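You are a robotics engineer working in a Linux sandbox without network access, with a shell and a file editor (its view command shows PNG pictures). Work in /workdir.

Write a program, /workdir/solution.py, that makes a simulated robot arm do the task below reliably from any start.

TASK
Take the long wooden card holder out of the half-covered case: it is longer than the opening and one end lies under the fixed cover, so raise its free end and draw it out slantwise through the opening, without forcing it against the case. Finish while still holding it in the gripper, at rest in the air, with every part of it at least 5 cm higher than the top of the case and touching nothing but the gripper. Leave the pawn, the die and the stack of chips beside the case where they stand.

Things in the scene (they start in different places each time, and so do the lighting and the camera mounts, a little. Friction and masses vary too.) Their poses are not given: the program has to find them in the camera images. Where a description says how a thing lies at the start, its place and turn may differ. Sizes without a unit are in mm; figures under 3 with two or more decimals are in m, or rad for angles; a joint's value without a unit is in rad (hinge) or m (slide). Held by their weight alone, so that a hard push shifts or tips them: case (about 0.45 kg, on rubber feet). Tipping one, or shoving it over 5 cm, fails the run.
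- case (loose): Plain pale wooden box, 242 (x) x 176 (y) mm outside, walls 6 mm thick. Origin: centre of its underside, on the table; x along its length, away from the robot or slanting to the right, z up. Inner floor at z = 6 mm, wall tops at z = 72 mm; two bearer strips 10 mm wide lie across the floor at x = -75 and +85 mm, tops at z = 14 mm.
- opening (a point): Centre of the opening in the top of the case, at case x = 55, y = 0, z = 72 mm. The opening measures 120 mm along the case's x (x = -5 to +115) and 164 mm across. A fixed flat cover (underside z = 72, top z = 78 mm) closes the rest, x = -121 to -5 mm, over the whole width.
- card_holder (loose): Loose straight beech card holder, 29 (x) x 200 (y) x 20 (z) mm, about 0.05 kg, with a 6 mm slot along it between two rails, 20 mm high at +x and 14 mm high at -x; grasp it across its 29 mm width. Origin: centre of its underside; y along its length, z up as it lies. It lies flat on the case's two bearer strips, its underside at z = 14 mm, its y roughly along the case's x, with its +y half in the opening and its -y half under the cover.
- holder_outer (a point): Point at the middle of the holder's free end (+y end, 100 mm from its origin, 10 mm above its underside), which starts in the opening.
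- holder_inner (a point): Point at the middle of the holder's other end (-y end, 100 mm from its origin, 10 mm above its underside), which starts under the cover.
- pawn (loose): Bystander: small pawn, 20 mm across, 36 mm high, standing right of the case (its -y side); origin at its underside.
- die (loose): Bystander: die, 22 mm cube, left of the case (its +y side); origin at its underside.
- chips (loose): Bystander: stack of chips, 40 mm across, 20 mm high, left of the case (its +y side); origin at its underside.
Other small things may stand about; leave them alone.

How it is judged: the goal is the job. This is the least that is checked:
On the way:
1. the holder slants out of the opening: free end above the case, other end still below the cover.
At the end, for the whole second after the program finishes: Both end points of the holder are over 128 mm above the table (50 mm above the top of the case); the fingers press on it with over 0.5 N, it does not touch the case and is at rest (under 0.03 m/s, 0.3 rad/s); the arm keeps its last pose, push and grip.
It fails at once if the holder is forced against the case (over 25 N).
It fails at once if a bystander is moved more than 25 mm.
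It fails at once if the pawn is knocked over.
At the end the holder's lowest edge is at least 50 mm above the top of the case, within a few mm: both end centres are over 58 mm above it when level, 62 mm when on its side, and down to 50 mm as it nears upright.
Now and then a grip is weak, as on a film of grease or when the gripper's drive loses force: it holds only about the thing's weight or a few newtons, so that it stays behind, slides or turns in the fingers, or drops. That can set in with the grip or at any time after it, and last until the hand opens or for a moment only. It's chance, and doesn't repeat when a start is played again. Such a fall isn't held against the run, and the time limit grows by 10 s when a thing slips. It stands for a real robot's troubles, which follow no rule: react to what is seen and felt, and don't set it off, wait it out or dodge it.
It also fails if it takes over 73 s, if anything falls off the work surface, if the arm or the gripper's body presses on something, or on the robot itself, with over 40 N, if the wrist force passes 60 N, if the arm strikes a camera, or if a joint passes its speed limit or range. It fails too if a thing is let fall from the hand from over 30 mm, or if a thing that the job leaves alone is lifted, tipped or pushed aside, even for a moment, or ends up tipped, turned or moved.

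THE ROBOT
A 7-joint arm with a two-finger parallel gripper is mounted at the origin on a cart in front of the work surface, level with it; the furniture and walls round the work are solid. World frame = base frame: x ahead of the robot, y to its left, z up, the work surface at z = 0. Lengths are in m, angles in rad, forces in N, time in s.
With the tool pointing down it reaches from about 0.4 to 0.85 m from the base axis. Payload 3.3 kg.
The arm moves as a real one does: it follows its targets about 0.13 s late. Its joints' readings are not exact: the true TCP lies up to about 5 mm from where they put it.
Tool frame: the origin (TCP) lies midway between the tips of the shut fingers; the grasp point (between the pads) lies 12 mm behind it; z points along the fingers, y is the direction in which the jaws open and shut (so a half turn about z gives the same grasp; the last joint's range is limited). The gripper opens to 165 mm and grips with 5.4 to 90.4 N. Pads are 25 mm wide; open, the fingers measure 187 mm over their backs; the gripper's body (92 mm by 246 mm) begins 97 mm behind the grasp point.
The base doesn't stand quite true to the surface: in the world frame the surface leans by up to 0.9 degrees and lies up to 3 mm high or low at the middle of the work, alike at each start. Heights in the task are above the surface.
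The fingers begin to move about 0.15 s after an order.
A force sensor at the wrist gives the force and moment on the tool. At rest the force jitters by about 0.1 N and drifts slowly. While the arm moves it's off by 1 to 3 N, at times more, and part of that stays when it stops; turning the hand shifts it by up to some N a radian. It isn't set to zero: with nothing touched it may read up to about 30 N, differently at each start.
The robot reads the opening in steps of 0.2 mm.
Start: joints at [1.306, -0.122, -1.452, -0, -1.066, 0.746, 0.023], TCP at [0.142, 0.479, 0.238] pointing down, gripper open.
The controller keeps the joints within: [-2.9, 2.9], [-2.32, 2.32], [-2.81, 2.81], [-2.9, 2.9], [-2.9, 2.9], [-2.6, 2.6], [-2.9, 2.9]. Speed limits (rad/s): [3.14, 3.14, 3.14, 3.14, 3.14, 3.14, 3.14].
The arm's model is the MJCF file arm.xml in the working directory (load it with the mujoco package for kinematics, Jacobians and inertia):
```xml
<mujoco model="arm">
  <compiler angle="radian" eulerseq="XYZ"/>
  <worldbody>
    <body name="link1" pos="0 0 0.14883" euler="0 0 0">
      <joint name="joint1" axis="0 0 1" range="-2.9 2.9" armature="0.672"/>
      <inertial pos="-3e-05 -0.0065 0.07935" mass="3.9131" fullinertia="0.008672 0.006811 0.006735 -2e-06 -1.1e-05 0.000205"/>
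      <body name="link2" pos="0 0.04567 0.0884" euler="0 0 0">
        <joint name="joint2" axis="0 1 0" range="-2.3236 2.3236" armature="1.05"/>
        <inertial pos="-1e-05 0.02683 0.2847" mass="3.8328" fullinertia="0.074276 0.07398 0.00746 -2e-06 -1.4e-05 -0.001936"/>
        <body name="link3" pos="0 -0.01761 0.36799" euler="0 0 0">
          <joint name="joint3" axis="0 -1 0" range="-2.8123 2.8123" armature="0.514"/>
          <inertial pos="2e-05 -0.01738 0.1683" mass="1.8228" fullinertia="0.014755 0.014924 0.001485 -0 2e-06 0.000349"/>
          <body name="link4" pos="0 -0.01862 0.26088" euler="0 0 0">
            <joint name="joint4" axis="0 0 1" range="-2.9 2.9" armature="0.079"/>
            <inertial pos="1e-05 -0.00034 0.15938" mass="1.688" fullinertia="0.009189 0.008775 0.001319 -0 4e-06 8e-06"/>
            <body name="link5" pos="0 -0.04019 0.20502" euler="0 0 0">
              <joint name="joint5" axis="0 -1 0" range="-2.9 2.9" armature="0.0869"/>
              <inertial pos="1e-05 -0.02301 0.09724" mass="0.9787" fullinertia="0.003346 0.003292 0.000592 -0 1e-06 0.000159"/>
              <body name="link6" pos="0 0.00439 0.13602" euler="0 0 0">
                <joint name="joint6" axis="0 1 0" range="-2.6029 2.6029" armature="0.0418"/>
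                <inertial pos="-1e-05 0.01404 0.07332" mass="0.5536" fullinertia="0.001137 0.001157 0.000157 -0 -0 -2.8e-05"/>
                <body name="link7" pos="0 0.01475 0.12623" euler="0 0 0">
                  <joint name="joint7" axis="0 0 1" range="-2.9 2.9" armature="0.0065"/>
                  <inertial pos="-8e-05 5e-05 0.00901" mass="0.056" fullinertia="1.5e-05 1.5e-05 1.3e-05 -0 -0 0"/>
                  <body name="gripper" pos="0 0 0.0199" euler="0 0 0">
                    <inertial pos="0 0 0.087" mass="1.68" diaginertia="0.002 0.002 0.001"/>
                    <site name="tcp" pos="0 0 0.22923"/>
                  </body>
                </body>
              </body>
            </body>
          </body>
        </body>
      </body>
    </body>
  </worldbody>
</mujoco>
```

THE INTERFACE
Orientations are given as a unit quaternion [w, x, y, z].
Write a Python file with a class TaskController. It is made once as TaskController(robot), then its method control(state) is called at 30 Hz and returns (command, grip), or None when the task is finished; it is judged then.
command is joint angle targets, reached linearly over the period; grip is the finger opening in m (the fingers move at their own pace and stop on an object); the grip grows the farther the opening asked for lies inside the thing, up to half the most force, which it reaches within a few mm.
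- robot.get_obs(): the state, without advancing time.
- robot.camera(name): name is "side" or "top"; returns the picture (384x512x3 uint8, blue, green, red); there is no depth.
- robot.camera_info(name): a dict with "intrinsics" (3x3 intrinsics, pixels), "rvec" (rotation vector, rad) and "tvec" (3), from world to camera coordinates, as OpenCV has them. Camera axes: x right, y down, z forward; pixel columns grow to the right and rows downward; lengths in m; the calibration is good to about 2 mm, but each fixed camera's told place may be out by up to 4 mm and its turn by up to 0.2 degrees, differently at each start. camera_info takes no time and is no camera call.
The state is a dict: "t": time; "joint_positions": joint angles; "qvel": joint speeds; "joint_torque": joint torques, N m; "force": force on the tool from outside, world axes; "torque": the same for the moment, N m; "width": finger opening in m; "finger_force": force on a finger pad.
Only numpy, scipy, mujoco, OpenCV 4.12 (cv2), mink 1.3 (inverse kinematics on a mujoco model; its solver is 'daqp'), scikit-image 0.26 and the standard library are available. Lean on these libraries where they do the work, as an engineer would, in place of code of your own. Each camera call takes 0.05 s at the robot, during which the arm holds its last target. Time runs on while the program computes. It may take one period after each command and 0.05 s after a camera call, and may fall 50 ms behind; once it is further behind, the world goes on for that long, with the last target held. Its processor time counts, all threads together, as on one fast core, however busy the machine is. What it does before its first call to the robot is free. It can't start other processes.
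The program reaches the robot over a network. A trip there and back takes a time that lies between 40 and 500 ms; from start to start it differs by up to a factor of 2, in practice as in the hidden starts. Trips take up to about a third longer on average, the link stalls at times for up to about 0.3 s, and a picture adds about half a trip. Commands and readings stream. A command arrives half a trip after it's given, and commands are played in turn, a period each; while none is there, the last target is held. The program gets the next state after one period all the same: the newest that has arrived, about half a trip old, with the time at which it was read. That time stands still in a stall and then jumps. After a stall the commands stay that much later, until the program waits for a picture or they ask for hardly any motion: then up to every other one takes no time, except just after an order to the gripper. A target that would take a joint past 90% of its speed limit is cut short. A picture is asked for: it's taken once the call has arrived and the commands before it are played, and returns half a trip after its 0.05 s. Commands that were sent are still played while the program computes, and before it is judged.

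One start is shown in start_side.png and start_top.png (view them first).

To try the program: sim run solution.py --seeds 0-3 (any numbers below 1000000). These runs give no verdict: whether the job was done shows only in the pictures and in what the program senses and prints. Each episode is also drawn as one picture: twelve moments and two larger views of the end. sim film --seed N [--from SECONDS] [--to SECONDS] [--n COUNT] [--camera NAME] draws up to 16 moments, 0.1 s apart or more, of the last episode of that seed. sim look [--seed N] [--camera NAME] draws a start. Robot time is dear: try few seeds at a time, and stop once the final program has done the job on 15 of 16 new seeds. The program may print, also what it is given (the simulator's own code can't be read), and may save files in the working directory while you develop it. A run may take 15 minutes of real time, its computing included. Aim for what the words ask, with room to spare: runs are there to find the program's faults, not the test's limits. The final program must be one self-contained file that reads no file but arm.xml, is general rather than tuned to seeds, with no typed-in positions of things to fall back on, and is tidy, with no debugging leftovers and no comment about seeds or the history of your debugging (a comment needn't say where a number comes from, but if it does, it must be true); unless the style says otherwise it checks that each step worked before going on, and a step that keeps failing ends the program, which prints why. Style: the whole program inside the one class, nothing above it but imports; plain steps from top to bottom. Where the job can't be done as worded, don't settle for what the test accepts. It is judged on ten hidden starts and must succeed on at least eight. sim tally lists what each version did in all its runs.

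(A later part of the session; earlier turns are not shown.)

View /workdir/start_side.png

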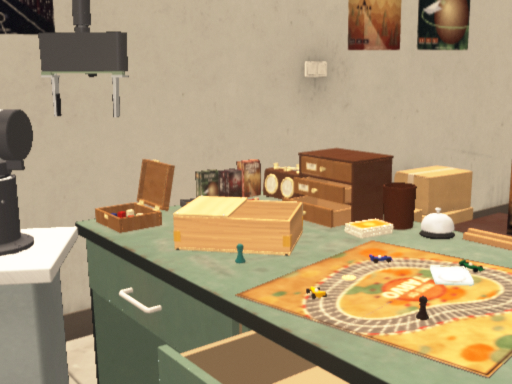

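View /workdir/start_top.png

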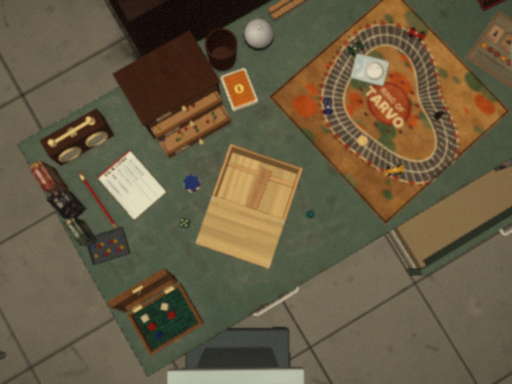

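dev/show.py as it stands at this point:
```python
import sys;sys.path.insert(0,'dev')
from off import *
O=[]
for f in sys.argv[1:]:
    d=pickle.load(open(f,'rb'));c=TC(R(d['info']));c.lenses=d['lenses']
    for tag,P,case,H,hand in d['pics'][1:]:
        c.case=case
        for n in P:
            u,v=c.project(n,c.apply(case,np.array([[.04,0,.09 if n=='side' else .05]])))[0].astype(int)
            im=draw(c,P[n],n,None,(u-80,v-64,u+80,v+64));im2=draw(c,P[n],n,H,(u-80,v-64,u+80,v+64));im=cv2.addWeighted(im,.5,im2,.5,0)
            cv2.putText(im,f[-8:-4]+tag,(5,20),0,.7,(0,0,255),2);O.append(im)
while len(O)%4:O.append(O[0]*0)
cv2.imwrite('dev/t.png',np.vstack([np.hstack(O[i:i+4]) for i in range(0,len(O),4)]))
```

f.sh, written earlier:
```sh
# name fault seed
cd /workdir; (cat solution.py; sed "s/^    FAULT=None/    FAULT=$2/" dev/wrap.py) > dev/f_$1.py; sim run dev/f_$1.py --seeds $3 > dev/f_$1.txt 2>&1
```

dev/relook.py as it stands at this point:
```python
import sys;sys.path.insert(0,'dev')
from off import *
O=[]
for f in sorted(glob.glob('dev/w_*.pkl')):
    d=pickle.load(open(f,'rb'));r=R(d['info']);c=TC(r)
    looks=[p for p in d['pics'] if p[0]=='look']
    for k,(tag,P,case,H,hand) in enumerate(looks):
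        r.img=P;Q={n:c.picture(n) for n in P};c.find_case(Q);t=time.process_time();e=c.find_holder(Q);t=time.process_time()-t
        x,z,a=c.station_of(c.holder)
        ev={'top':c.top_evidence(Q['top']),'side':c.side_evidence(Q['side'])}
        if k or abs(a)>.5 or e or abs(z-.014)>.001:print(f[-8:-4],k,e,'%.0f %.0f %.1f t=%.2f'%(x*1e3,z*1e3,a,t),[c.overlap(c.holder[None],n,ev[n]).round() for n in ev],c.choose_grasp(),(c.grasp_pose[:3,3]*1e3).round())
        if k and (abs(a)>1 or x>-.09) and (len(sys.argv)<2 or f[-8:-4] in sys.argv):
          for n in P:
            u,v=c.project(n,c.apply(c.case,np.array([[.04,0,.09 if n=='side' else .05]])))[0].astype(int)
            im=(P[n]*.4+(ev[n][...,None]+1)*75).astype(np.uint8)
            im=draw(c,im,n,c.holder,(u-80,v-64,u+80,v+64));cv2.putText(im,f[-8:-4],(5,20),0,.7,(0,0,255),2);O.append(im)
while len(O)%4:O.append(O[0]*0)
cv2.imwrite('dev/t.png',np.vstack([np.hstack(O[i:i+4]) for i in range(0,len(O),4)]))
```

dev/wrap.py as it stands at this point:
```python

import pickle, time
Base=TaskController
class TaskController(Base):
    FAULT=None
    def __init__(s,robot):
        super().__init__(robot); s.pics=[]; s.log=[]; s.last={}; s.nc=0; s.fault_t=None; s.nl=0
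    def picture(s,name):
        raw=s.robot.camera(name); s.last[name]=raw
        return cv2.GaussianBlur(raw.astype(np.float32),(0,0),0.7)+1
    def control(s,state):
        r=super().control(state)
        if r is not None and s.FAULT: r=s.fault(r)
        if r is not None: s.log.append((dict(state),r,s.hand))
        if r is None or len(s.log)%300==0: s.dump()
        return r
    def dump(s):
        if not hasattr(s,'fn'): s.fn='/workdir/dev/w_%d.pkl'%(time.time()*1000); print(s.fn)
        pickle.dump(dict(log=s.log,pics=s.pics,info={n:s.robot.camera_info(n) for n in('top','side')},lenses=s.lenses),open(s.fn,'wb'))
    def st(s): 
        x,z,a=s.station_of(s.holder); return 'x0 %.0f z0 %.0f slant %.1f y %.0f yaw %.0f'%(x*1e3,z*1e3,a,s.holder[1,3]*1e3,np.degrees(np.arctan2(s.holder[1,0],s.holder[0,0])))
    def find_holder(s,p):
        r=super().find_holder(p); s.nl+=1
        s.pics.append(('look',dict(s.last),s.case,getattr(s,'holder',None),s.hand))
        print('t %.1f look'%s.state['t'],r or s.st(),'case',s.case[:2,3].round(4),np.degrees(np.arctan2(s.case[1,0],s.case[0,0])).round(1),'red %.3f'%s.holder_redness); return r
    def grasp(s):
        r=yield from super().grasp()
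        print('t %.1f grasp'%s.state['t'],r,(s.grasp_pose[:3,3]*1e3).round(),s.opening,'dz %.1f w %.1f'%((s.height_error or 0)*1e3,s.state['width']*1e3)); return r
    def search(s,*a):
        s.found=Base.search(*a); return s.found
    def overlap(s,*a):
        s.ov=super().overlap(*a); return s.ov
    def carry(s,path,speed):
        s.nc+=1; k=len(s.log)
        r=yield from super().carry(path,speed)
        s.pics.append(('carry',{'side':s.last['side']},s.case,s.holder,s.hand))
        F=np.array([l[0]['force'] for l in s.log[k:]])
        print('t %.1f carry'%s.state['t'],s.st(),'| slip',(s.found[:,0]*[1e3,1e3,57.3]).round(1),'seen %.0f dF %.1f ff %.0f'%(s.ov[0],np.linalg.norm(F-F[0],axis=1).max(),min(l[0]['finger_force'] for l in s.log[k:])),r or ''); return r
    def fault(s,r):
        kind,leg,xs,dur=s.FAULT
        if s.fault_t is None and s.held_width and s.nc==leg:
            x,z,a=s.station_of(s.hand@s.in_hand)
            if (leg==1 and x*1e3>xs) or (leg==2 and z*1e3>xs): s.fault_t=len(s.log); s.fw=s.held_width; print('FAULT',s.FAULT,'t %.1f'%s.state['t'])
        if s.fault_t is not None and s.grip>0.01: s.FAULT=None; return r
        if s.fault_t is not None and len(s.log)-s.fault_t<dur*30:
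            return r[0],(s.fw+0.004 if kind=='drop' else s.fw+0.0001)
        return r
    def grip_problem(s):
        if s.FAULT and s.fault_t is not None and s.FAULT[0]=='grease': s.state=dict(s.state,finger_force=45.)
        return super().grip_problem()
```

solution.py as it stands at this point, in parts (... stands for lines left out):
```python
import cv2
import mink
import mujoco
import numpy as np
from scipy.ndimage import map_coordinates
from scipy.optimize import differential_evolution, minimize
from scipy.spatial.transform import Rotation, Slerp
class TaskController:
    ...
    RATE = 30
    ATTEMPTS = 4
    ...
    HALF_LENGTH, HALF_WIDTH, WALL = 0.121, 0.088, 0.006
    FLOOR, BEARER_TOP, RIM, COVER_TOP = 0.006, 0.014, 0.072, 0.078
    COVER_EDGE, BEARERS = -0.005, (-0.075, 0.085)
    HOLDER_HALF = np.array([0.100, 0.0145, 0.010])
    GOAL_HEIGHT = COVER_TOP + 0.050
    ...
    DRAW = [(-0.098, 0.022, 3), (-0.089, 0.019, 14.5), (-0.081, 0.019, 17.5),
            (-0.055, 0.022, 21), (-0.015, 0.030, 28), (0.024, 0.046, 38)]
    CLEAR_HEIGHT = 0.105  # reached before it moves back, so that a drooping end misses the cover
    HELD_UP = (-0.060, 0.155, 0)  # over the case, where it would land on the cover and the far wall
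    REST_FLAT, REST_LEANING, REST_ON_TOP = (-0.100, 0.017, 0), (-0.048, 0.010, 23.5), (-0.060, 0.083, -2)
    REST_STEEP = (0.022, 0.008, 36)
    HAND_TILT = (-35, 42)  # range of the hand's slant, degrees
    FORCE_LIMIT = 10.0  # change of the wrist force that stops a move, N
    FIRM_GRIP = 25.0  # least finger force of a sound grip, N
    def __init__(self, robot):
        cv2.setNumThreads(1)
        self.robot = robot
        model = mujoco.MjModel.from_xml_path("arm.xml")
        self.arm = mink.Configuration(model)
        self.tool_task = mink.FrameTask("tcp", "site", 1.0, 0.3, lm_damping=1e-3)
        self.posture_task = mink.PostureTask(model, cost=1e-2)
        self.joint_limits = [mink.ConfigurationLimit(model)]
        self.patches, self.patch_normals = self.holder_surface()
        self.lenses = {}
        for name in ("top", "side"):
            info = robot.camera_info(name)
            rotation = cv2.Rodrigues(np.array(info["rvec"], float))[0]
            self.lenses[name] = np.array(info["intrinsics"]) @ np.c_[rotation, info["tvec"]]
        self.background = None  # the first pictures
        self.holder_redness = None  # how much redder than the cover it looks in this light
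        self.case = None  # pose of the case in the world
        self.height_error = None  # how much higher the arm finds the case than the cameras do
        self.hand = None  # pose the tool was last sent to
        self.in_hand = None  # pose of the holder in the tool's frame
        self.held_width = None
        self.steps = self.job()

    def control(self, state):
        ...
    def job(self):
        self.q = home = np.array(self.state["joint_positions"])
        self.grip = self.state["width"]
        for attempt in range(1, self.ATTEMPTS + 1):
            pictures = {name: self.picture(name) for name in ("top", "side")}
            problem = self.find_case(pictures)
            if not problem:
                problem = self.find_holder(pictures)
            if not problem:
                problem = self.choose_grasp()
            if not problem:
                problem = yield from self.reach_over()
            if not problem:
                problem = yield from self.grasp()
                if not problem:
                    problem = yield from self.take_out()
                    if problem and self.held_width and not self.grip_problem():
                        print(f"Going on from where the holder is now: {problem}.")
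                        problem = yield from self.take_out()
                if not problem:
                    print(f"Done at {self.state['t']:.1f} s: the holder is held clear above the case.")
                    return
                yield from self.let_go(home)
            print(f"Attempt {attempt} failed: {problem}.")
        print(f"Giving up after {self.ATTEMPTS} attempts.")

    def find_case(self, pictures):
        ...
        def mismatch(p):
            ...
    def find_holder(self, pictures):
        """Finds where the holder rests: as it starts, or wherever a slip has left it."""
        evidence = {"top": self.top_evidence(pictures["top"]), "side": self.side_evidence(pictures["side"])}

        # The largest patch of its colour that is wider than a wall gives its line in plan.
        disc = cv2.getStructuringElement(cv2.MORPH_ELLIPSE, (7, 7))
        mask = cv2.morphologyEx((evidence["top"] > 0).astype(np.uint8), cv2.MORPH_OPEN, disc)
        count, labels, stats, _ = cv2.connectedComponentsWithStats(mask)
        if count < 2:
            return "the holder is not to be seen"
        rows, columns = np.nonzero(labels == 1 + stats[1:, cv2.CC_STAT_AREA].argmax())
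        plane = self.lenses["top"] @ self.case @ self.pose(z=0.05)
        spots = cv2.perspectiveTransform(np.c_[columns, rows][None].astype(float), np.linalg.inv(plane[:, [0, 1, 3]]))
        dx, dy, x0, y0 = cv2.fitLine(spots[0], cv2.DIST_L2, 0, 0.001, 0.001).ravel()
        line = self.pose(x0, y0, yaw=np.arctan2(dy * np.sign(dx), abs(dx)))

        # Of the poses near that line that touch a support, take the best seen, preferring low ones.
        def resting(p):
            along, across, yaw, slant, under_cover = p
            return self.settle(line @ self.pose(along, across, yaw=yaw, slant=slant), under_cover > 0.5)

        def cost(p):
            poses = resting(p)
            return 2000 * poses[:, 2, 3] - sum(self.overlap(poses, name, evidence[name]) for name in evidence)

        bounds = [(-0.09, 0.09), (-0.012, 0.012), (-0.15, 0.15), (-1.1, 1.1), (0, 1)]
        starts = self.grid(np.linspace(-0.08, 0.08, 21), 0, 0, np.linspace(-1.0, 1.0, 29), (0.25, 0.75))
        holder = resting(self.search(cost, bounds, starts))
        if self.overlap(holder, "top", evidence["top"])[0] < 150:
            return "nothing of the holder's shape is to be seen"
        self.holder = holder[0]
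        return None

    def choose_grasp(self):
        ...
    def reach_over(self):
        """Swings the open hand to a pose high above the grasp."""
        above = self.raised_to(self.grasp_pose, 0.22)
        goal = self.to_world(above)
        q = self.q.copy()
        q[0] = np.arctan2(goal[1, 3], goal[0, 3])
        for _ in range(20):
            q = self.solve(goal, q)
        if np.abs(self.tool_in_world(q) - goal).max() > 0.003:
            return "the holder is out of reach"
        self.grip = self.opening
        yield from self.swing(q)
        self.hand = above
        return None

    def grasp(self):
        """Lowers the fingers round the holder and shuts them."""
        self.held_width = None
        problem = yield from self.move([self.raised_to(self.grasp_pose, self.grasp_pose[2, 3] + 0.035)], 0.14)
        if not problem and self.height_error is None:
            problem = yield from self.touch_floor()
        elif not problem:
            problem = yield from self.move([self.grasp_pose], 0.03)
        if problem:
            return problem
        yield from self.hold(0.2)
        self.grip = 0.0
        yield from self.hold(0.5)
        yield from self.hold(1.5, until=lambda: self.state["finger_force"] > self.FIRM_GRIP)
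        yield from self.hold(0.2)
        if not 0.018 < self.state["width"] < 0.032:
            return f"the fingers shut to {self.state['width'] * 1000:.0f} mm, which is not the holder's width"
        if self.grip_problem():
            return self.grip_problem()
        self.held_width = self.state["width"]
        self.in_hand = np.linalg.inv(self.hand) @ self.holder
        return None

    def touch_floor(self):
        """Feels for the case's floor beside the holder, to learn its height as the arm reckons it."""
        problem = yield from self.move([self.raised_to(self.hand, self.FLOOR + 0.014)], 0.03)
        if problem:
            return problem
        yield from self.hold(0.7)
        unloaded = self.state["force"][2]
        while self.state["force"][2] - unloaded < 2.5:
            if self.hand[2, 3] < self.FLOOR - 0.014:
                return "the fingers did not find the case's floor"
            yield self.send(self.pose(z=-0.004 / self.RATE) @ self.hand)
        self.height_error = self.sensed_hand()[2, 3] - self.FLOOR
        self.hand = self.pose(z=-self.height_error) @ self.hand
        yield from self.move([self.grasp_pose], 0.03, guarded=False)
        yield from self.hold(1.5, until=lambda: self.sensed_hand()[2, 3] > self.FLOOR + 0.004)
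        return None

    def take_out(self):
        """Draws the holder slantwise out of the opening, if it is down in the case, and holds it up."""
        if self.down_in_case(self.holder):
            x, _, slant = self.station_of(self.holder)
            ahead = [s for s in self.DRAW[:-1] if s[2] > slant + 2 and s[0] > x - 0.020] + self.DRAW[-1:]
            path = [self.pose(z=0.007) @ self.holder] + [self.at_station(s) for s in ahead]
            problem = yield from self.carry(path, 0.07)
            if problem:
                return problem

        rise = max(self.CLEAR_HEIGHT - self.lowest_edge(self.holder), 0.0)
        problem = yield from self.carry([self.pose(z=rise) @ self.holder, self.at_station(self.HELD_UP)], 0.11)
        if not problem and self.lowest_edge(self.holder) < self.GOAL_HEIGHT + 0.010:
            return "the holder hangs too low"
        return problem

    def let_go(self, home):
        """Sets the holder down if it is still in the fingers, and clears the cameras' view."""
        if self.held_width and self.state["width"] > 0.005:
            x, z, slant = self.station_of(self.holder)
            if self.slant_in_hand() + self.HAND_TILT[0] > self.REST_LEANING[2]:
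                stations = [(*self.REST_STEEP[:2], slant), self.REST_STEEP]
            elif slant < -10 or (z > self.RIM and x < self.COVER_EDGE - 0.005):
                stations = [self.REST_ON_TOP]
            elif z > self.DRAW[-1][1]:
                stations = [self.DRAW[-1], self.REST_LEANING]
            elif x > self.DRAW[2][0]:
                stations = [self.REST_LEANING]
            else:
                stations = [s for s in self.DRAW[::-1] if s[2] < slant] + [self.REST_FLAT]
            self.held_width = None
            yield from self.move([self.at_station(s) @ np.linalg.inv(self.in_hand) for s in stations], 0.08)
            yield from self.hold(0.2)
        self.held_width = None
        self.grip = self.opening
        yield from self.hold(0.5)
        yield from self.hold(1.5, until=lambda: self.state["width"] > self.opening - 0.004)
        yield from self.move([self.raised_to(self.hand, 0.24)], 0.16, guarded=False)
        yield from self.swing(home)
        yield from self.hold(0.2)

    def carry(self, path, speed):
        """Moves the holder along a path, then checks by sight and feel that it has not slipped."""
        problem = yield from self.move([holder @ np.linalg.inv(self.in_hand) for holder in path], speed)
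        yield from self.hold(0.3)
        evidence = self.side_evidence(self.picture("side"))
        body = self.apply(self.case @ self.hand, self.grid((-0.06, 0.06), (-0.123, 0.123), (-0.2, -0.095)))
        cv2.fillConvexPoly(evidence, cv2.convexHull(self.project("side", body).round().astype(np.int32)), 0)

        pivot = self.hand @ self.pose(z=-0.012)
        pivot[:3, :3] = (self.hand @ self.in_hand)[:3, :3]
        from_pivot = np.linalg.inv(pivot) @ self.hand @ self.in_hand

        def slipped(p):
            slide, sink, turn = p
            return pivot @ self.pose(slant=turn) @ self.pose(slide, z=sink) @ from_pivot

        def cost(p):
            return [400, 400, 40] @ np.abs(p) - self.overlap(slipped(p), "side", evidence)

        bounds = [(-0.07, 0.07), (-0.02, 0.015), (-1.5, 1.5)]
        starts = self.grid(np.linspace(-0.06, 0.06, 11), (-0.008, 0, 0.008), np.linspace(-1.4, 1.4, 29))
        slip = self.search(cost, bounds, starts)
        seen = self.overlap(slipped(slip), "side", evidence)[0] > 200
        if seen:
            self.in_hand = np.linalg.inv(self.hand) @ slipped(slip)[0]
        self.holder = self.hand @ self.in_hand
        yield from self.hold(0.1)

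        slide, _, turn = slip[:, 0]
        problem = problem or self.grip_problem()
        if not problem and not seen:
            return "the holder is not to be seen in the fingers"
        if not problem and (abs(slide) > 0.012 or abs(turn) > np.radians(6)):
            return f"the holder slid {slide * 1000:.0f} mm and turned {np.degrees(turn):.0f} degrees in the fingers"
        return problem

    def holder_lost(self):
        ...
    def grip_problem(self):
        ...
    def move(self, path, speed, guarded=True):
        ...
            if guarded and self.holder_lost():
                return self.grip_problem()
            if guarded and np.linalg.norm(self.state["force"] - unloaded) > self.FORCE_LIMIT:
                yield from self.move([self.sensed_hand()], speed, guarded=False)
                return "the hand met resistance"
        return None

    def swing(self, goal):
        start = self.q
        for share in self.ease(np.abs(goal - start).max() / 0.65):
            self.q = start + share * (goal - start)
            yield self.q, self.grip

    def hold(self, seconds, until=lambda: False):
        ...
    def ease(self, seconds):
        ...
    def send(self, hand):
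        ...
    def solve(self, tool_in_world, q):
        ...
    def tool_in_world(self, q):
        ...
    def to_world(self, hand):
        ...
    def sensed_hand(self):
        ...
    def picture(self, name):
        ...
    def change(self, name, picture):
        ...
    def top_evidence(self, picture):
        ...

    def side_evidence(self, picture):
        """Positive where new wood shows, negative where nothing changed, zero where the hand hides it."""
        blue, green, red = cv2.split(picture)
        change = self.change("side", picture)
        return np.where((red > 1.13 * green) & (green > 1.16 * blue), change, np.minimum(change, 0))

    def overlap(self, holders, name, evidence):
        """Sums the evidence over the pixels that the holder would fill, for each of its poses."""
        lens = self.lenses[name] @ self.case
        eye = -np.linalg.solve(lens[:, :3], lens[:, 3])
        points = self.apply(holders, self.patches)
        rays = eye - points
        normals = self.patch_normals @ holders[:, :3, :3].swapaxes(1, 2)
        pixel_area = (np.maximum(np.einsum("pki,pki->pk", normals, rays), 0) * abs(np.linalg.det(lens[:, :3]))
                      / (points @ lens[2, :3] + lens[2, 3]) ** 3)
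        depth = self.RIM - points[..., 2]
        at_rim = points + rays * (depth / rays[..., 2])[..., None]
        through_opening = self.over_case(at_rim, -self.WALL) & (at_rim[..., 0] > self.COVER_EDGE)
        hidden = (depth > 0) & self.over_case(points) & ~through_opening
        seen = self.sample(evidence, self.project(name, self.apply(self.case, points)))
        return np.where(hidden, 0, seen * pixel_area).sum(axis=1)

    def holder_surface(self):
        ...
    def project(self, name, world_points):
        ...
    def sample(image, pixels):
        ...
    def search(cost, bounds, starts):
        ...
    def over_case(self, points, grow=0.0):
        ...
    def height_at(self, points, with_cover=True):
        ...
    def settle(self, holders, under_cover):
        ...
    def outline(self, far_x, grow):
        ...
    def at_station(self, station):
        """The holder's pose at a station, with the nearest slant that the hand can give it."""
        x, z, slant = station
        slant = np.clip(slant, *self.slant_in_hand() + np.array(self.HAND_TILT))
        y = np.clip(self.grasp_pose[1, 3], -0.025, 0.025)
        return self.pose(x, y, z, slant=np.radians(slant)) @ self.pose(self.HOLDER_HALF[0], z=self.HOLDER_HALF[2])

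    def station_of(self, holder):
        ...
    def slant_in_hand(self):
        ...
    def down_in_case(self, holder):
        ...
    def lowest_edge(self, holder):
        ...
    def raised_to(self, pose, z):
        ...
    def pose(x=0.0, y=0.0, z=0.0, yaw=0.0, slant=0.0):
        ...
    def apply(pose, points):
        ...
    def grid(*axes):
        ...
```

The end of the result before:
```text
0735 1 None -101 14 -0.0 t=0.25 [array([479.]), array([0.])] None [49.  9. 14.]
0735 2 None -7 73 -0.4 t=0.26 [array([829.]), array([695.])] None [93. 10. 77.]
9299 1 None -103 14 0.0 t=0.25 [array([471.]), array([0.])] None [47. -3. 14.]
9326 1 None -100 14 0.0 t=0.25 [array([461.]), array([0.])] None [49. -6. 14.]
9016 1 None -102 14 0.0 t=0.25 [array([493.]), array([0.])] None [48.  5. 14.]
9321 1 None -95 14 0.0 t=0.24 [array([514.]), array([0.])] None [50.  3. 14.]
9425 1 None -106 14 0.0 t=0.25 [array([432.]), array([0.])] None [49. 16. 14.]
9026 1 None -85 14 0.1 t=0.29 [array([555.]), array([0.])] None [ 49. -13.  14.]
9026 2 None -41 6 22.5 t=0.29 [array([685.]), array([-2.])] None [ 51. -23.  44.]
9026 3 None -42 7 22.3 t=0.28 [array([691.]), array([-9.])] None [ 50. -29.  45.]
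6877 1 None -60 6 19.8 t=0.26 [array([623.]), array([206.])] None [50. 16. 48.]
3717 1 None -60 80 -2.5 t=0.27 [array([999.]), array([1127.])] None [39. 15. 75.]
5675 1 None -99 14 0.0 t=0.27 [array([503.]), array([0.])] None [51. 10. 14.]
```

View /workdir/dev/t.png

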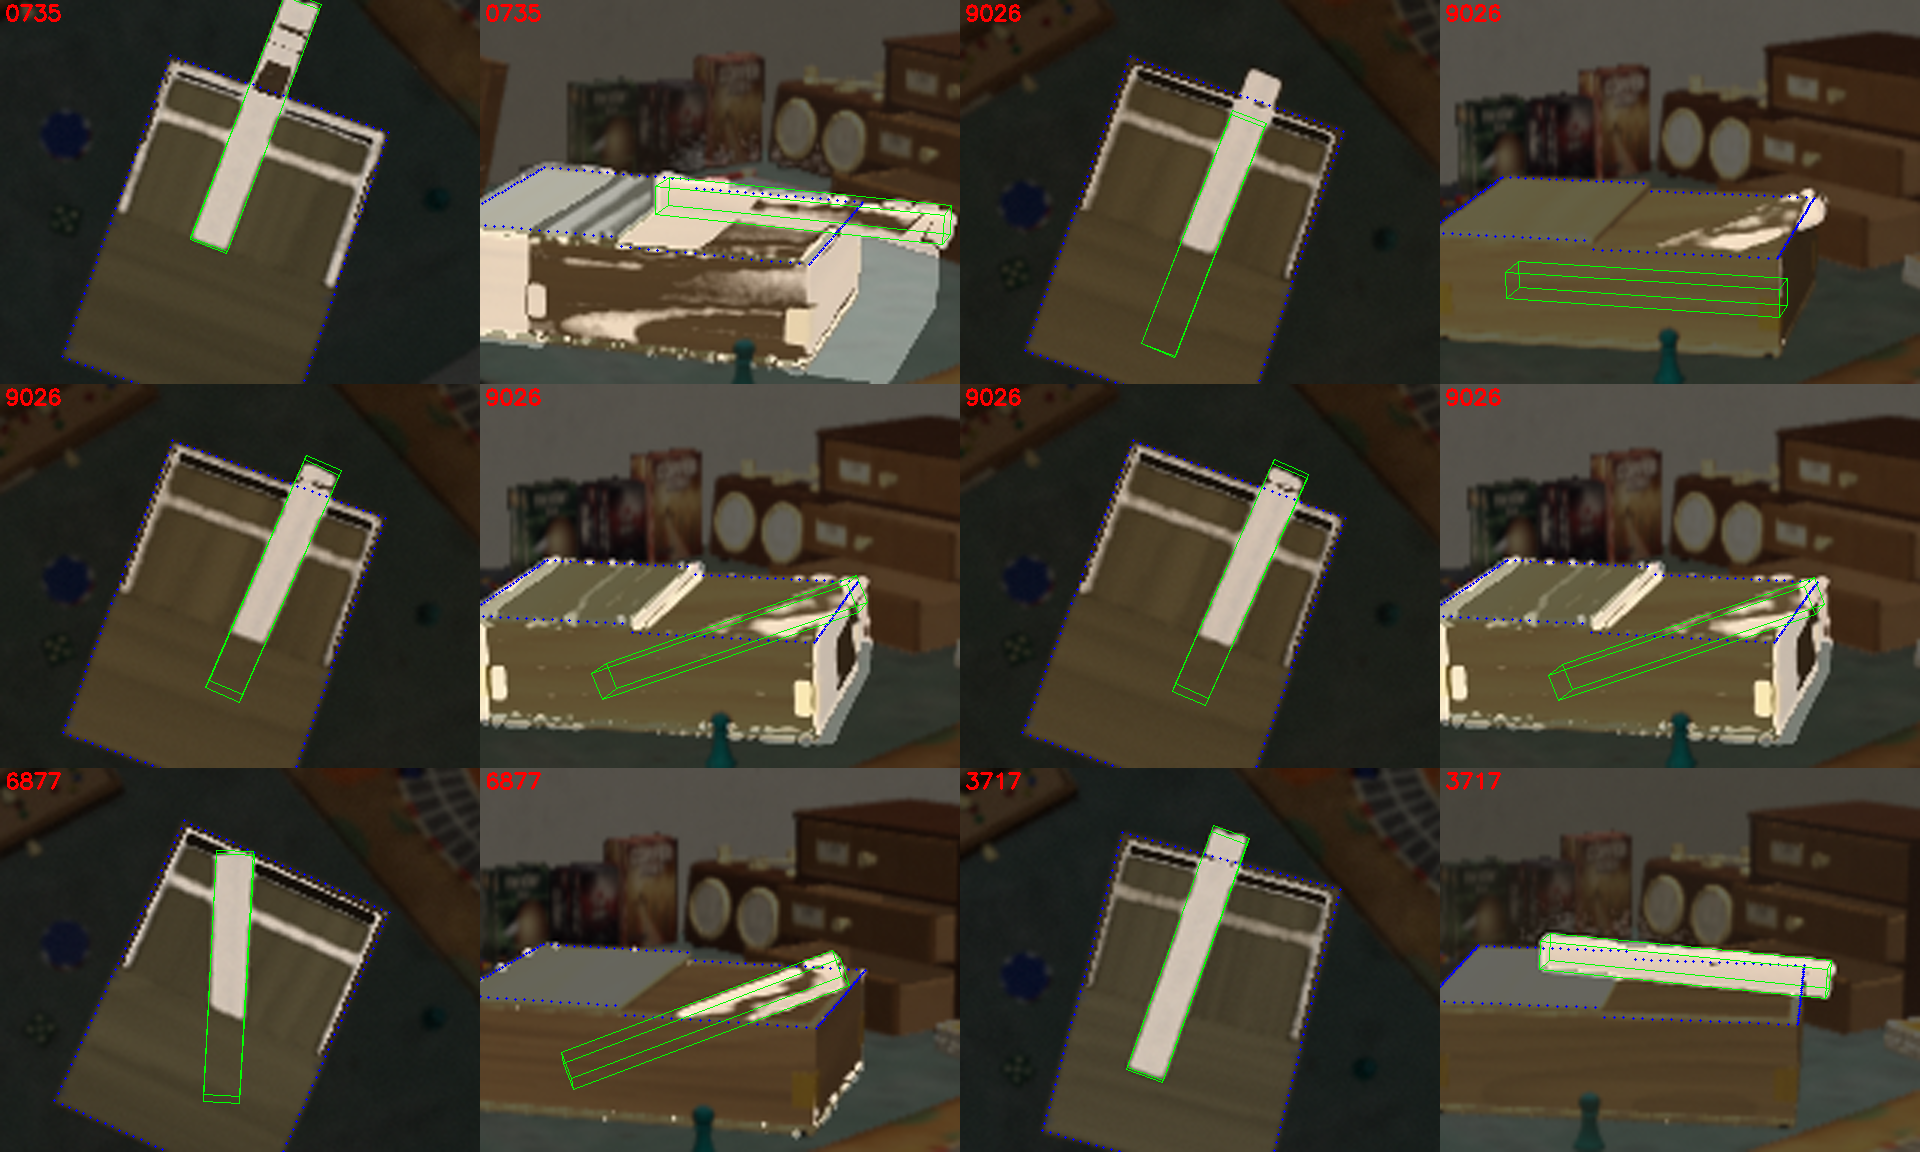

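```bash
cd /workdir; python - <<'E'
s=open('solution.py').read()
def rep(a,b):
    global s
    assert s.count(a)==1,a
    s=s.replace(a,b)
def between(a,b,new):
    global s
    i=s.index(a);j=s.index(b,i);s=s[:i]+new+s[j:]
between('        """Positive where new wood','    def overlap','''        """Positive where new wood shows, negative where nothing changed, zero where the hand hides it."""
        blue, green, red = cv2.split(picture)
        change = self.change("side", picture)
        wood = (red > 1.13 * green) & (green > 1.16 * blue)
        least = np.where(wood & (red > 160), -0.25, -1)  # the holder can blend in with pale wood
        return np.clip(change, least, wood)

''')
rep("return 2000 * poses","return 1500 * poses")
between("        bounds = [(-0.09, 0.09)","        holder = resting(",'''        steepest = 0.01 if self.height_error is None else 1.1  # it lies flat until it has been touched
        bounds = [(-0.09, 0.09), (-0.012, 0.012), (-0.15, 0.15), (-steepest, steepest), (0, 1)]
        slants = np.linspace(-steepest, steepest, 1 + 2 * round(steepest / 0.035))
        starts = self.grid(np.linspace(-0.08, 0.08, 27), 0, 0, slants if len(slants) > 1 else 0, (0.25, 0.75))
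''')
rep('''        slants = np.linspace(-steepest, steepest, 1 + 2 * round(steepest / 0.035))
''','''        slants = 0.035 * np.arange(-int(steepest / 0.035), int(steepest / 0.035) + 1)
''')
rep("slants if len(slants) > 1 else 0","slants")
rep("(-0.02, 0.015), (-1.5, 1.5)]","(-0.02, 0.04), (-1.5, 1.5)]")
rep("(-0.008, 0, 0.008), np","(-0.01, 0, 0.01, 0.025), np")
between("        yield from self.hold(0.2)\n        self.grip = 0.0","        self.held_width = self.state",'''        yield from self.hold(0.2)
        yield from self.shut_fingers()
        if self.grip_problem():
            print("Gripping again: the grip is weak.")
            yield from self.open_fingers()
            yield from self.shut_fingers()
        if not 0.018 < self.state["width"] < 0.032:
            return f"the fingers shut to {self.state['width'] * 1000:.0f} mm, which is not the holder's width"
        if self.grip_problem():
            return self.grip_problem()
''')
rep('''        self.grip = self.opening
        yield from self.hold(0.5)
        yield from self.hold(1.5, until=lambda: self.state["width"] > self.opening - 0.004)
''','''        yield from self.open_fingers()
''')
rep('''    def swing(self''','''    def shut_fingers(self):
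        self.grip = 0.0
        yield from self.hold(2.0, until=lambda: self.state["width"] < 0.032)
        yield from self.hold(0.3)

    def open_fingers(self):
        self.grip = self.opening
        yield from self.hold(2.0, until=lambda: self.state["width"] > self.opening - 0.004)

    def swing(self''')
rep('''        self.held_width = None
        problem = yield from self.move([self.raised''','''        problem = yield from self.move([self.raised''')
open('solution.py','w').write(s)
E
OMP_NUM_THREADS=1 python dev/relook.py;OMP_NUM_THREADS=1 python dev/off.py | awk 'NR%2'; sed -i 's/c.find_case(Q);t=/c.find_case(Q);c.height_error=0. if k else None;t=/' dev/relook.py; OMP_NUM_THREADS=1 python dev/relook.py;  sed -i 's/0. if k else None/0./' dev/relook.py; echo ALLFREE; OMP_NUM_THREADS=1 python dev/relook.py | awk '$2==0'
```

```text
0735 1 None -101 14 0.0 t=0.11 [array([479.]), array([0.])] None [49.  9. 14.]
0735 2 None -7 73 -0.5 t=0.12 [array([829.]), array([805.])] None [93. 10. 77.]
9299 1 None -103 14 0.0 t=0.13 [array([471.]), array([0.])] None [47. -3. 14.]
9326 1 None -101 14 -0.0 t=0.13 [array([461.]), array([0.])] None [49. -6. 14.]
9016 1 None -102 14 -0.0 t=0.12 [array([493.]), array([0.])] None [48.  5. 14.]
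9321 1 None -95 14 0.0 t=0.12 [array([514.]), array([0.])] None [50.  3. 14.]
9425 1 None -106 14 0.1 t=0.12 [array([432.]), array([0.])] None [49. 16. 14.]
9026 1 None -85 15 -0.2 t=0.13 [array([555.]), array([0.])] None [ 49. -13.  14.]
9026 2 None -86 14 0.4 t=0.12 [array([558.]), array([0.])] None [ 49. -23.  15.]
9026 3 None -86 14 0.1 t=0.12 [array([560.]), array([0.])] None [ 49. -29.  14.]
6877 1 None -76 14 0.3 t=0.12 [array([561.]), array([0.])] None [49. 14. 20.]
3717 1 None -60 79 -0.6 t=0.12 [array([996.]), array([980.])] None [39. 14. 78.]
5675 1 None -100 14 -0.0 t=0.12 [array([503.]), array([0.])] None [50. 10. 14.]
None None None 0.08 0.12 0.01 [ 0.3  5.2 24. ] [-3.3  0. ] [50.  2. 14.] 0.07 0.152 [-1.5 -2. ] [470.]
None None None 0.08 0.12 0.01 [-7.5  8.  24.1] [1.9 0. ] [47. 10. 14.] 0.07 0.182 [3. 1.] [454.]
None None None 0.08 0.12 0.00 [ 4.8  9.9 24. ] [ 1. -0.] [50. 11. 14.] 0.07 0.133 [-1.5 -0.5] [506.]
None None None 0.08 0.12 0.01 [-7.1 -0.7 24. ] [-3.7  0. ] [48. -4. 14.] 0.07 0.119 [0.5 1. ] [452.]
None None None 0.09 0.12 0.00 [-1.3 10.5 24. ] [-1.2  0. ] [49.  9. 14.] 0.07 0.144 [1.5 0.5] [479.]
None None None 0.08 0.12 0.01 [-7.   9.4 24. ] [ 2.7 -0. ] [48. 12. 14.] 0.07 0.101 [ 0.  -1.5] [427.]
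None None None 0.08 0.12 0.00 [ 5.6  2.9 24. ] [-1.2  0. ] [51.  2. 14.] 0.07 0.088 [ 1.5 -2. ] [512.]
None None None 0.08 0.11 0.01 [-1.3  9.4 24. ] [ 0.5 -0. ] [49. 10. 14.] 0.07 0.079 [-0.5 -1. ] [473.]
0735 1 None -101 14 0.0 t=0.71 [array([479.]), array([0.])] None [49.  9. 14.]
0735 2 None -7 73 -0.5 t=0.52 [array([829.]), array([805.])] None [93. 10. 77.]
9299 1 None -103 14 -0.0 t=0.49 [array([471.]), array([0.])] None [47. -3. 14.]
9326 1 None -101 14 -0.0 t=0.51 [array([461.]), array([0.])] None [49. -6. 14.]
9016 1 None -102 14 0.0 t=0.63 [array([493.]), array([0.])] None [48.  5. 14.]
9321 1 None -95 14 0.0 t=0.47 [array([514.]), array([0.])] None [50.  3. 14.]
9425 1 None -106 14 0.1 t=0.47 [array([432.]), array([0.])] None [49. 16. 14.]
9026 1 None -43 6 22.6 t=0.55 [array([733.]), array([99.])] None [ 49. -12.  44.]
9026 2 None -42 6 22.5 t=0.46 [array([691.]), array([117.])] None [ 51. -23.  44.]
9026 3 None -43 8 21.8 t=0.46 [array([697.]), array([112.])] None [ 49. -29.  45.]
6877 1 None -60 6 19.8 t=0.53 [array([623.]), array([318.])] None [50. 16. 48.]
3717 1 None -60 80 -2.5 t=0.47 [array([999.]), array([1129.])] None [39. 15. 75.]
5675 1 None -100 14 0.0 t=0.54 [array([503.]), array([0.])] None [50. 10. 14.]
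ALLFREE
```

```bash
cd /workdir; python - <<'E'
s=open('solution.py').read()
i=s.index("        steepest = 0.01");j=s.index("        starts = self.grid(np.linspace(-0.08")
s=s[:i]+'''        untouched = self.height_error is None  # then it still lies flat
        slants = np.zeros(1) if untouched else np.linspace(-1.1, 1.1, 63)
        bounds = [(-0.09, 0.09), (-0.012, 0.012), (-0.15, 0.15), (slants[0] - 0.01, slants[-1] + 0.01), (0, 1)]
'''+s[j:]
open('solution.py','w').write(s)
E
sed -i 's/else s.fw+0.0001)/else 0.02935)/' dev/wrap.py
bash dev/f.sh a "('grease',1,-70,99)" 25; bash dev/f.sh b "('grease',2,95,99)" 26; bash dev/f.sh c "('grease',2,150,99)" 27; bash dev/f.sh d "('drop',2,112,0.3)" 28;  bash dev/f.sh e "('drop',1,-88,0.3)" 29; cat dev/f_[a-e].txt | grep -v "run$\|printed\|drawn"
```

```text
seed 25: ran (37.78 s, 1.69 s of it while the program computed)
  peaks (forces smoothed over 0.04 s; joint_speed as a share of its limit): {'wrist_N': 8.83, 'joint_speed': 0.33}
    t 0.0 look x0 -108 z0 14 slant 0.0 y -8 yaw 2 case [ 0.5405 -0.0902] -27.8 red 0.111
    /workdir/dev/w_1799220058240.pkl
    t 11.1 grasp None [47. -6. 14.] 0.07 dz 5.7 w 28.7
    FAULT ('grease', 1, -70, 99) t 12.7
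    t 15.6 carry x0 24 z0 46 slant 38.0 y -6 yaw -0 | slip [-70.  -20.    4.5] seen 127 dF 2.2 ff 0 the holder is not to be seen in the fingers
    Going on from where the holder is now: the holder is not to be seen in the fingers.
    t 17.1 carry x0 24 z0 46 slant 38.0 y -6 yaw -0 | slip [-69.  -19.9   3.5] seen 124 dF 1.4 ff 0 the holder is not to be seen in the fingers
    Attempt 1 failed: the holder is not to be seen in the fingers.
    t 22.8 look x0 -58 z0 6 slant 20.8 y -10 yaw -0 case [ 0.5401 -0.0901] -27.8 red 0.111
    t 30.3 grasp None [ 49. -10.  47.] 0.07 dz 5.7 w 28.7
    t 33.3 carry x0 23 z0 48 slant 37.8 y -10 yaw -0 | slip [ 1.1  1.7 -0.2] seen 846 dF 1.8 ff 45 
    t 36.0 carry x0 -66 z0 149 slant 1.1 y -10 yaw -0 | slip [-6.5 -4.   1.1] seen 972 dF 4.3 ff 45 
    Done at 36.0 s: the holder is held clear above the case.
seed 26: ran (40.93 s, 1.84 s of it while the program computed)
  peaks (forces smoothed over 0.04 s; joint_speed as a share of its limit): {'wrist_N': 9.65, 'joint_speed': 0.33}
    t 0.0 look x0 -96 z0 14 slant 0.0 y 0 yaw -2 case [ 0.5337 -0.0423] -11.3 red 0.082
    Gripping again: the grip is weak.
    /workdir/dev/w_1799220088475.pkl
    t 12.4 grasp None [49. -1. 14.] 0.07 dz 5.3 w 28.7
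    t 16.9 carry x0 29 z0 50 slant 38.9 y -1 yaw -0 | slip [6.3 2.6 0.9] seen 886 dF 1.7 ff 45 
    FAULT ('grease', 2, 95, 99) t 17.4
    t 19.7 carry x0 -60 z0 155 slant -0.0 y -1 yaw -0 | slip [-45.4  -4.3 -85.9] seen 21 dF 1.9 ff 0 the holder is not to be seen in the fingers
    Going on from where the holder is now: the holder is not to be seen in the fingers.
    t 21.1 carry x0 -60 z0 155 slant -0.0 y -1 yaw -0 | slip [-45.4  -4.  -85.9] seen 21 dF 0.5 ff 0 the holder is not to be seen in the fingers
    Attempt 1 failed: the holder is not to be seen in the fingers.
    t 26.4 look x0 -43 z0 6 slant 22.5 y 4 yaw 10 case [ 0.5333 -0.0423] -11.3 red 0.082
    t 33.7 grasp None [48.  5. 44.] 0.07 dz 5.3 w 28.7
    t 36.5 carry x0 23 z0 46 slant 38.4 y 5 yaw -0 | slip [-1.3  1.5  0.4] seen 868 dF 1.7 ff 45 
    t 39.4 carry x0 -61 z0 154 slant -0.3 y 5 yaw -0 | slip [-0.5 -1.9 -0.3] seen 915 dF 1.9 ff 45 
    Done at 39.4 s: the holder is held clear above the case.
seed 27: ran (37.54 s, 1.59 s of it while the program computed)
  peaks (forces smoothed over 0.04 s; joint_speed as a share of its limit): {'wrist_N': 11.91, 'joint_speed': 0.33}
    t 0.0 look x0 -95 z0 14 slant 0.0 y 6 yaw -2 case [ 0.5391 -0.0166] -29.9 red 0.122
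    /workdir/dev/w_1799220123017.pkl
    t 11.5 grasp None [50.  5. 14.] 0.07 dz 5.0 w 28.7
    t 16.1 carry x0 27 z0 46 slant 39.5 y 5 yaw -0 | slip [2.2 1.5 1.5] seen 820 dF 1.8 ff 45 
    FAULT ('grease', 2, 150, 99) t 17.6
    t 19.3 carry x0 -60 z0 155 slant 0.0 y 5 yaw -0 | slip [-40.4   0.  -84.7] seen 24 dF 3.2 ff 0 the holder is not to be seen in the fingers
    Going on from where the holder is now: the holder is not to be seen in the fingers.
    t 20.9 carry x0 -60 z0 155 slant -0.0 y 5 yaw -0 | slip [-40.4  -0.5 -84.8] seen 29 dF 0.4 ff 0 the holder is not to be seen in the fingers
    Attempt 1 failed: the holder is not to be seen in the fingers.
    t 26.3 look x0 -60 z0 81 slant -2.8 y 5 yaw 1 case [ 0.539  -0.0166] -29.9 red 0.122
    t 33.8 grasp None [40.  5. 76.] 0.07 dz 5.0 w 28.7
    t 35.8 carry x0 -58 z0 155 slant -0.1 y 5 yaw 0 | slip [ 2.3 -0.6 -0.1] seen 859 dF 1.9 ff 45 
    Done at 35.8 s: the holder is held clear above the case.
seed 28: ran (33.92 s, 1.52 s of it while the program computed)
  peaks (forces smoothed over 0.04 s; joint_speed as a share of its limit): {'wrist_N': 10.23, 'joint_speed': 0.32}
    t 0.0 look x0 -100 z0 14 slant 0.0 y -5 yaw 3 case [ 0.5336 -0.0321] -9.9 red 0.117
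    /workdir/dev/w_1799220152975.pkl
    t 11.3 grasp None [49. -2. 14.] 0.07 dz 5.3 w 28.9
    t 15.9 carry x0 24 z0 46 slant 38.6 y -2 yaw 0 | slip [-0.3  1.4  0.6] seen 869 dF 1.9 ff 45 
    FAULT ('drop', 2, 112, 0.3) t 16.7
    t 18.7 carry x0 -55 z0 149 slant 3.9 y -2 yaw 0 | slip [-36.2  -0.8 -83.7] seen 7 dF 3.5 ff 0 the holder slipped from between the pads
    Attempt 1 failed: the holder slipped from between the pads.
    t 22.4 look x0 -15 z0 76 slant -1.7 y 12 yaw 17 case [ 0.5335 -0.0322] -9.8 red 0.117
    t 29.8 grasp None [81. 12. 78.] 0.07 dz 5.3 w 28.7
    t 32.2 carry x0 -60 z0 158 slant -0.9 y 12 yaw 0 | slip [ 0.1  1.3 -0.9] seen 925 dF 2.2 ff 45 
    Done at 32.2 s: the holder is held clear above the case.
seed 29: ran (34.83 s, 1.53 s of it while the program computed)
  peaks (forces smoothed over 0.04 s; joint_speed as a share of its limit): {'wrist_N': 10.83, 'joint_speed': 0.32}
    t 0.0 look x0 -107 z0 14 slant 0.0 y -12 yaw -1 case [ 0.5384 -0.047 ] -32.7 red 0.112
    /workdir/dev/w_1799220181961.pkl
    t 11.2 grasp None [ 48. -13.  14.] 0.07 dz 5.2 w 28.7
    FAULT ('drop', 1, -88, 0.3) t 12.5
    t 14.3 carry x0 -39 z0 25 slant 23.9 y -13 yaw 0 | slip [-32.   -1.3 -84.9] seen 55 dF 1.7 ff 0 the holder slipped from between the pads
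    Attempt 1 failed: the holder slipped from between the pads.
    t 18.2 look x0 -87 z0 14 slant 0.0 y -13 yaw -1 case [ 0.5384 -0.0471] -32.7 red 0.112
    t 25.9 grasp None [ 48. -13.  14.] 0.07 dz 5.2 w 28.7
    t 30.3 carry x0 24 z0 48 slant 38.9 y -13 yaw 0 | slip [1.1 4.  0.9] seen 906 dF 2.3 ff 45 
    t 33.2 carry x0 -63 z0 152 slant -0.5 y -13 yaw 0 | slip [-3.1 -4.2 -0.5] seen 971 dF 5.2 ff 45 
    Done at 33.2 s: the holder is held clear above the case.
```

```bash
cd /workdir; python - <<'E'
s=open('solution.py').read()
def rep(a,b):
    global s
    assert s.count(a)==1,a
    s=s.replace(a,b)
rep("if problem and self.held_width and not self.grip_problem():","if problem and self.seen_in_hand and not self.grip_problem():")
rep('''        seen = self.overlap(slipped(slip), "side", evidence)[0] > 200
        if seen:''','''        self.seen_in_hand = self.overlap(slipped(slip), "side", evidence)[0] > 300
        if self.seen_in_hand:''')
rep("if not problem and not seen:","if not problem and not self.seen_in_hand:")
rep("s[0] > x - 0.020","s[0] > x - 0.025")
rep('''        self.held_width = None
        self.steps''','''        self.seen_in_hand = False
        self.held_width = None  # opening of the fingers while they hold it
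        self.steps''')
open('solution.py','w').write(s)
E
sed -i 's/else 0.02935)/else 0.02916)/' dev/wrap.py
bash dev/f.sh a "('grease',1,-70,99)" 30; bash dev/f.sh b "('grease',2,95,99)" 31;  cat dev/f_[a-b].txt | grep -v "run$\|printed\|drawn"
```

```text
seed 30: ran (35.99 s, 1.53 s of it while the program computed)
  peaks (forces smoothed over 0.04 s; joint_speed as a share of its limit): {'wrist_N': 21.77, 'joint_speed': 0.33}
    t 0.0 look x0 -97 z0 14 slant 0.0 y 10 yaw -3 case [ 0.5493 -0.059 ] -16.9 red 0.138
    t 11.0 grasp None [47.  7. 14.] 0.07 dz 5.4 w 28.7
    /workdir/dev/w_1799220224356.pkl
    FAULT ('grease', 1, -70, 99) t 12.4
    t 15.4 carry x0 24 z0 46 slant 38.0 y 7 yaw 0 | slip [-46.5  -2.   22.5] seen 17 dF 1.5 ff 0 the holder is not to be seen in the fingers
    Attempt 1 failed: the holder is not to be seen in the fingers.
    t 21.1 look x0 -62 z0 6 slant 20.4 y 6 yaw 1 case [ 0.5493 -0.0591] -16.9 red 0.138
    t 28.5 grasp None [50.  7. 48.] 0.07 dz 5.4 w 28.7
    t 31.5 carry x0 24 z0 47 slant 37.5 y 7 yaw 0 | slip [ 0.7 -0.2 -0.5] seen 870 dF 2.4 ff 45 
    t 34.3 carry x0 -63 z0 153 slant 0.4 y 7 yaw 0 | slip [-2.6 -0.7  0.4] seen 936 dF 2.7 ff 45 
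    Done at 34.3 s: the holder is held clear above the case.
seed 31: ran (39.39 s, 1.63 s of it while the program computed)
  peaks (forces smoothed over 0.04 s; joint_speed as a share of its limit): {'wrist_N': 39.86, 'joint_speed': 0.33}
    t 0.0 look x0 -99 z0 14 slant 0.1 y -9 yaw 1 case [ 0.5585 -0.0114] 2.5 red 0.091
    t 10.5 grasp None [51. -8. 14.] 0.07 dz 5.3 w 28.7
    /workdir/dev/w_1799220258616.pkl
    t 14.9 carry x0 28 z0 44 slant 38.5 y -8 yaw 0 | slip [ 1.7 -2.2  0.5] seen 850 dF 1.9 ff 45 
    FAULT ('grease', 2, 95, 99) t 15.4
    t 17.6 carry x0 88 z0 252 slant -85.9 y -8 yaw 0 | slip [ 65.2  19.4 -85.9] seen 483 dF 2.1 ff 0 the holder slid 65 mm and turned -86 degrees in the fingers
    Going on from where the holder is now: the holder slid 65 mm and turned -86 degrees in the fingers.
    t 21.1 carry x0 -60 z0 155 slant -43.4 y -8 yaw -0 | slip [-0.3 -0.8  2.5] seen 225 dF 8.2 ff 0 the holder is not to be seen in the fingers
    Attempt 1 failed: the holder is not to be seen in the fingers.
    t 26.9 look x0 44 z0 86 slant -23.6 y 12 yaw -78 case [ 0.5395 -0.0105] 2.2 red 0.091
    t 34.0 grasp None [55. 55. 69.] 0.07 dz 5.3 w 28.9
    t 37.8 carry x0 -56 z0 150 slant 1.8 y 25 yaw -0 | slip [ 3.7 -3.   1.8] seen 891 dF 2.6 ff 45 
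    Done at 37.8 s: the holder is held clear above the case.
```

```bash
cd /workdir; python dev/show.py dev/w_1799220258616.pkl; sim film --seed 31 --from 15.2 --to 24 --n 16
```

View /workdir/dev/t.png

```text
picture: /workdir/pics/part_2_31.png
```

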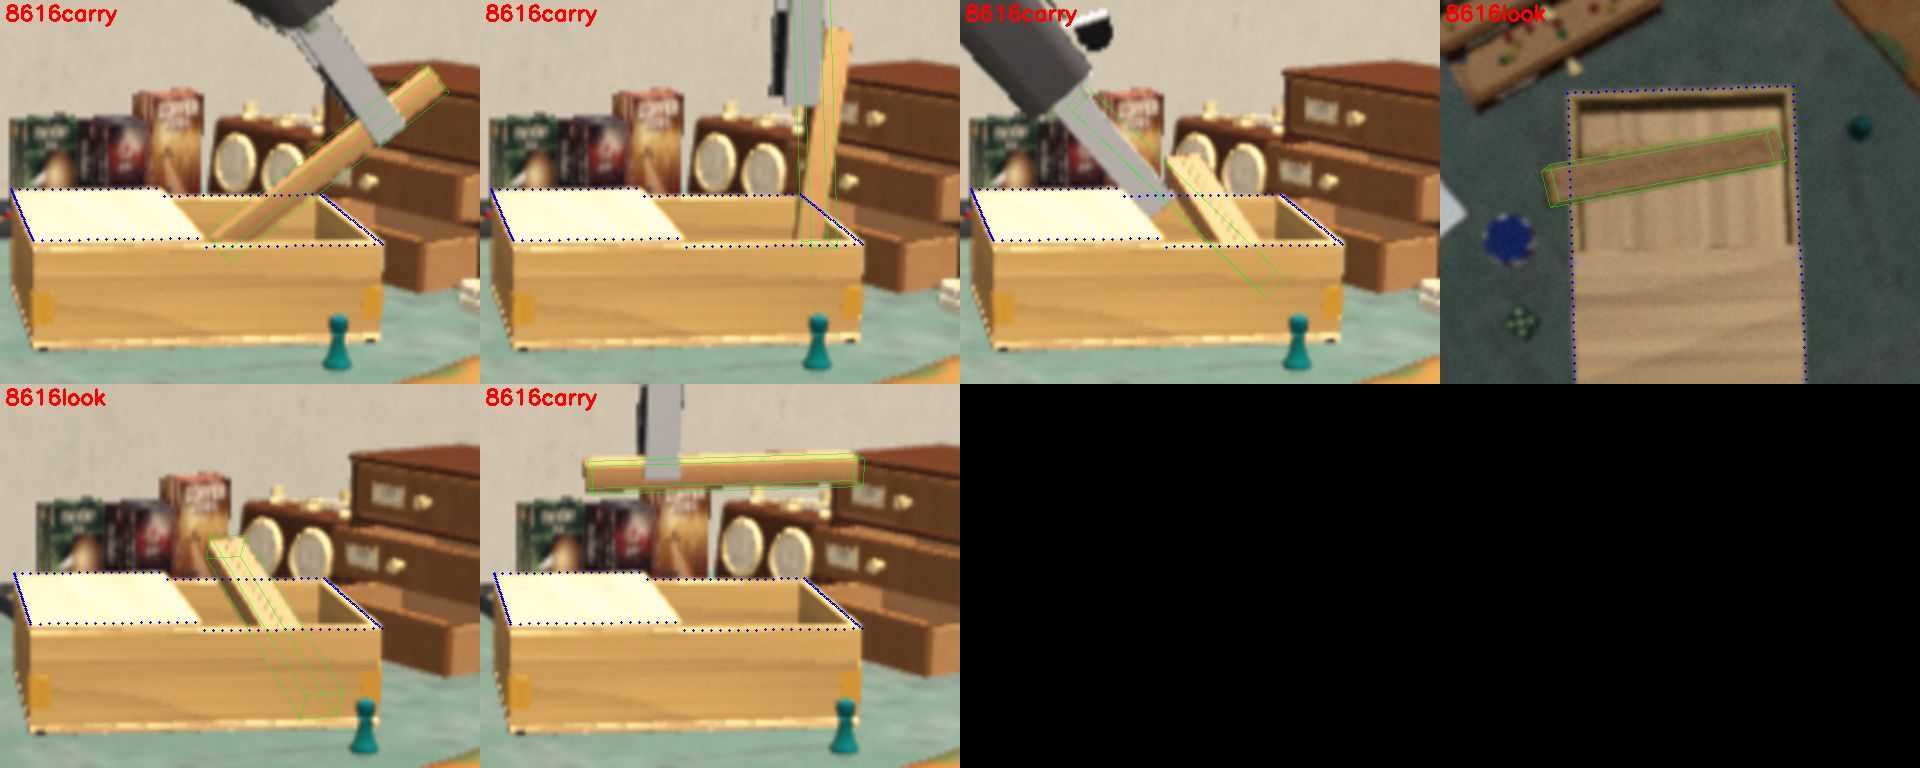

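```bash
cd /workdir; python - <<'E'
s=open('solution.py').read()
def rep(a,b):
    global s
    assert s.count(a)==1,a
    s=s.replace(a,b)
rep('''            self.in_hand = np.linalg.inv(self.hand) @ slipped(slip)[0]
''','''            holder = slipped(slip)[0]
            if self.station_of(holder)[2] < -60:  # it hangs, so its lower end now counts as the inner one
                holder = holder @ self.pose(slant=np.pi)
            self.in_hand = np.linalg.inv(self.hand) @ holder
''')
rep("(-0.02, 0.04), (-1.5, 1.5)]","(-0.02, 0.04), (-1.7, 1.7)]")
rep("np.linspace(-1.4, 1.4, 29)","np.linspace(-1.6, 1.6, 33)")
rep('''        x, z, slant = station
        slant = np.clip(slant, *self.slant_in_hand() + np.array(self.HAND_TILT))
''','''        x, z, wanted = station
        slant = np.clip(wanted, *self.slant_in_hand() + np.array(self.HAND_TILT))
        z += max(2 * self.HOLDER_HALF[0] * np.radians(wanted - slant), 0)  # keeps the free end up
''')
rep("for s in stations], 0.08)","for s in stations], 0.05)")
open('solution.py','w').write(s)
E
sed -i 's/else 0.02916)/else 0.02906)/' dev/wrap.py
bash dev/f.sh a "('grease',1,-70,99)" 32; bash dev/f.sh b "('grease',2,95,99)" 33;  cat dev/f_[a-b].txt | grep -v "run$\|printed\|drawn"
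```

```text
seed 32: ran (19.73 s, 0.56 s of it while the program computed)
  peaks (forces smoothed over 0.04 s; joint_speed as a share of its limit): {'wrist_N': 8.98, 'joint_speed': 0.32}
    t 0.0 look x0 -99 z0 14 slant 0.1 y 12 yaw 1 case [ 0.5446 -0.0681] -30.1 red 0.118
    t 10.8 grasp None [51. 12. 14.] 0.07 dz 5.5 w 28.9
    /workdir/dev/w_1799220331048.pkl
    FAULT ('grease', 1, -70, 99) t 12.3
    t 15.2 carry x0 30 z0 48 slant 40.0 y 12 yaw 0 | slip [5.6 3.3 2. ] seen 850 dF 3.0 ff 13 
    t 18.1 carry x0 -63 z0 156 slant -1.3 y 12 yaw 0 | slip [-2.5 -2.  -1.3] seen 932 dF 2.5 ff 13 
    Done at 18.1 s: the holder is held clear above the case.
seed 33: ran (40.77 s, 1.97 s of it while the program computed)
  peaks (forces smoothed over 0.04 s; joint_speed as a share of its limit): {'wrist_N': 30.32, 'joint_speed': 0.33}
    t 0.0 look x0 -101 z0 14 slant -0.0 y -4 yaw 0 case [ 0.5156 -0.0886] -33.5 red 0.159
    t 10.9 grasp None [49. -3. 14.] 0.07 dz 5.5 w 28.7
    /workdir/dev/w_1799220349684.pkl
    t 15.3 carry x0 28 z0 47 slant 39.2 y -3 yaw 0 | slip [3.8 1.8 1.2] seen 921 dF 2.6 ff 29 
    FAULT ('grease', 2, 95, 99) t 15.9
    t 18.3 carry x0 -60 z0 155 slant -0.0 y -3 yaw 0 | slip [-43.1   7.2 -73.6] seen 8 dF 2.1 ff 0 the holder is not to be seen in the fingers
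    Attempt 1 failed: the holder is not to be seen in the fingers.
    t 24.4 look x0 -66 z0 6 slant 19.7 y -34 yaw -6 case [ 0.5155 -0.0886] -33.5 red 0.159
    t 31.7 grasp None [ 51. -37.  48.] 0.044 dz 5.5 w 28.9
    t 34.8 carry x0 44 z0 27 slant 50.1 y -25 yaw -0 | slip [-1.1 -1.2 12.1] seen 904 dF 2.4 ff 9 the holder slid -1 mm and turned 12 degrees in the fingers
    Going on from where the holder is now: the holder slid -1 mm and turned 12 degrees in the fingers.
    t 36.4 carry x0 24 z0 46 slant 37.8 y -25 yaw -0 | slip [ 0.  -0.4 -0.2] seen 924 dF 5.7 ff 45 
    t 39.2 carry x0 -61 z0 154 slant -0.0 y -25 yaw -0 | slip [-1.2 -1.1 -0. ] seen 963 dF 2.4 ff 45 
    Done at 39.2 s: the holder is held clear above the case.
```

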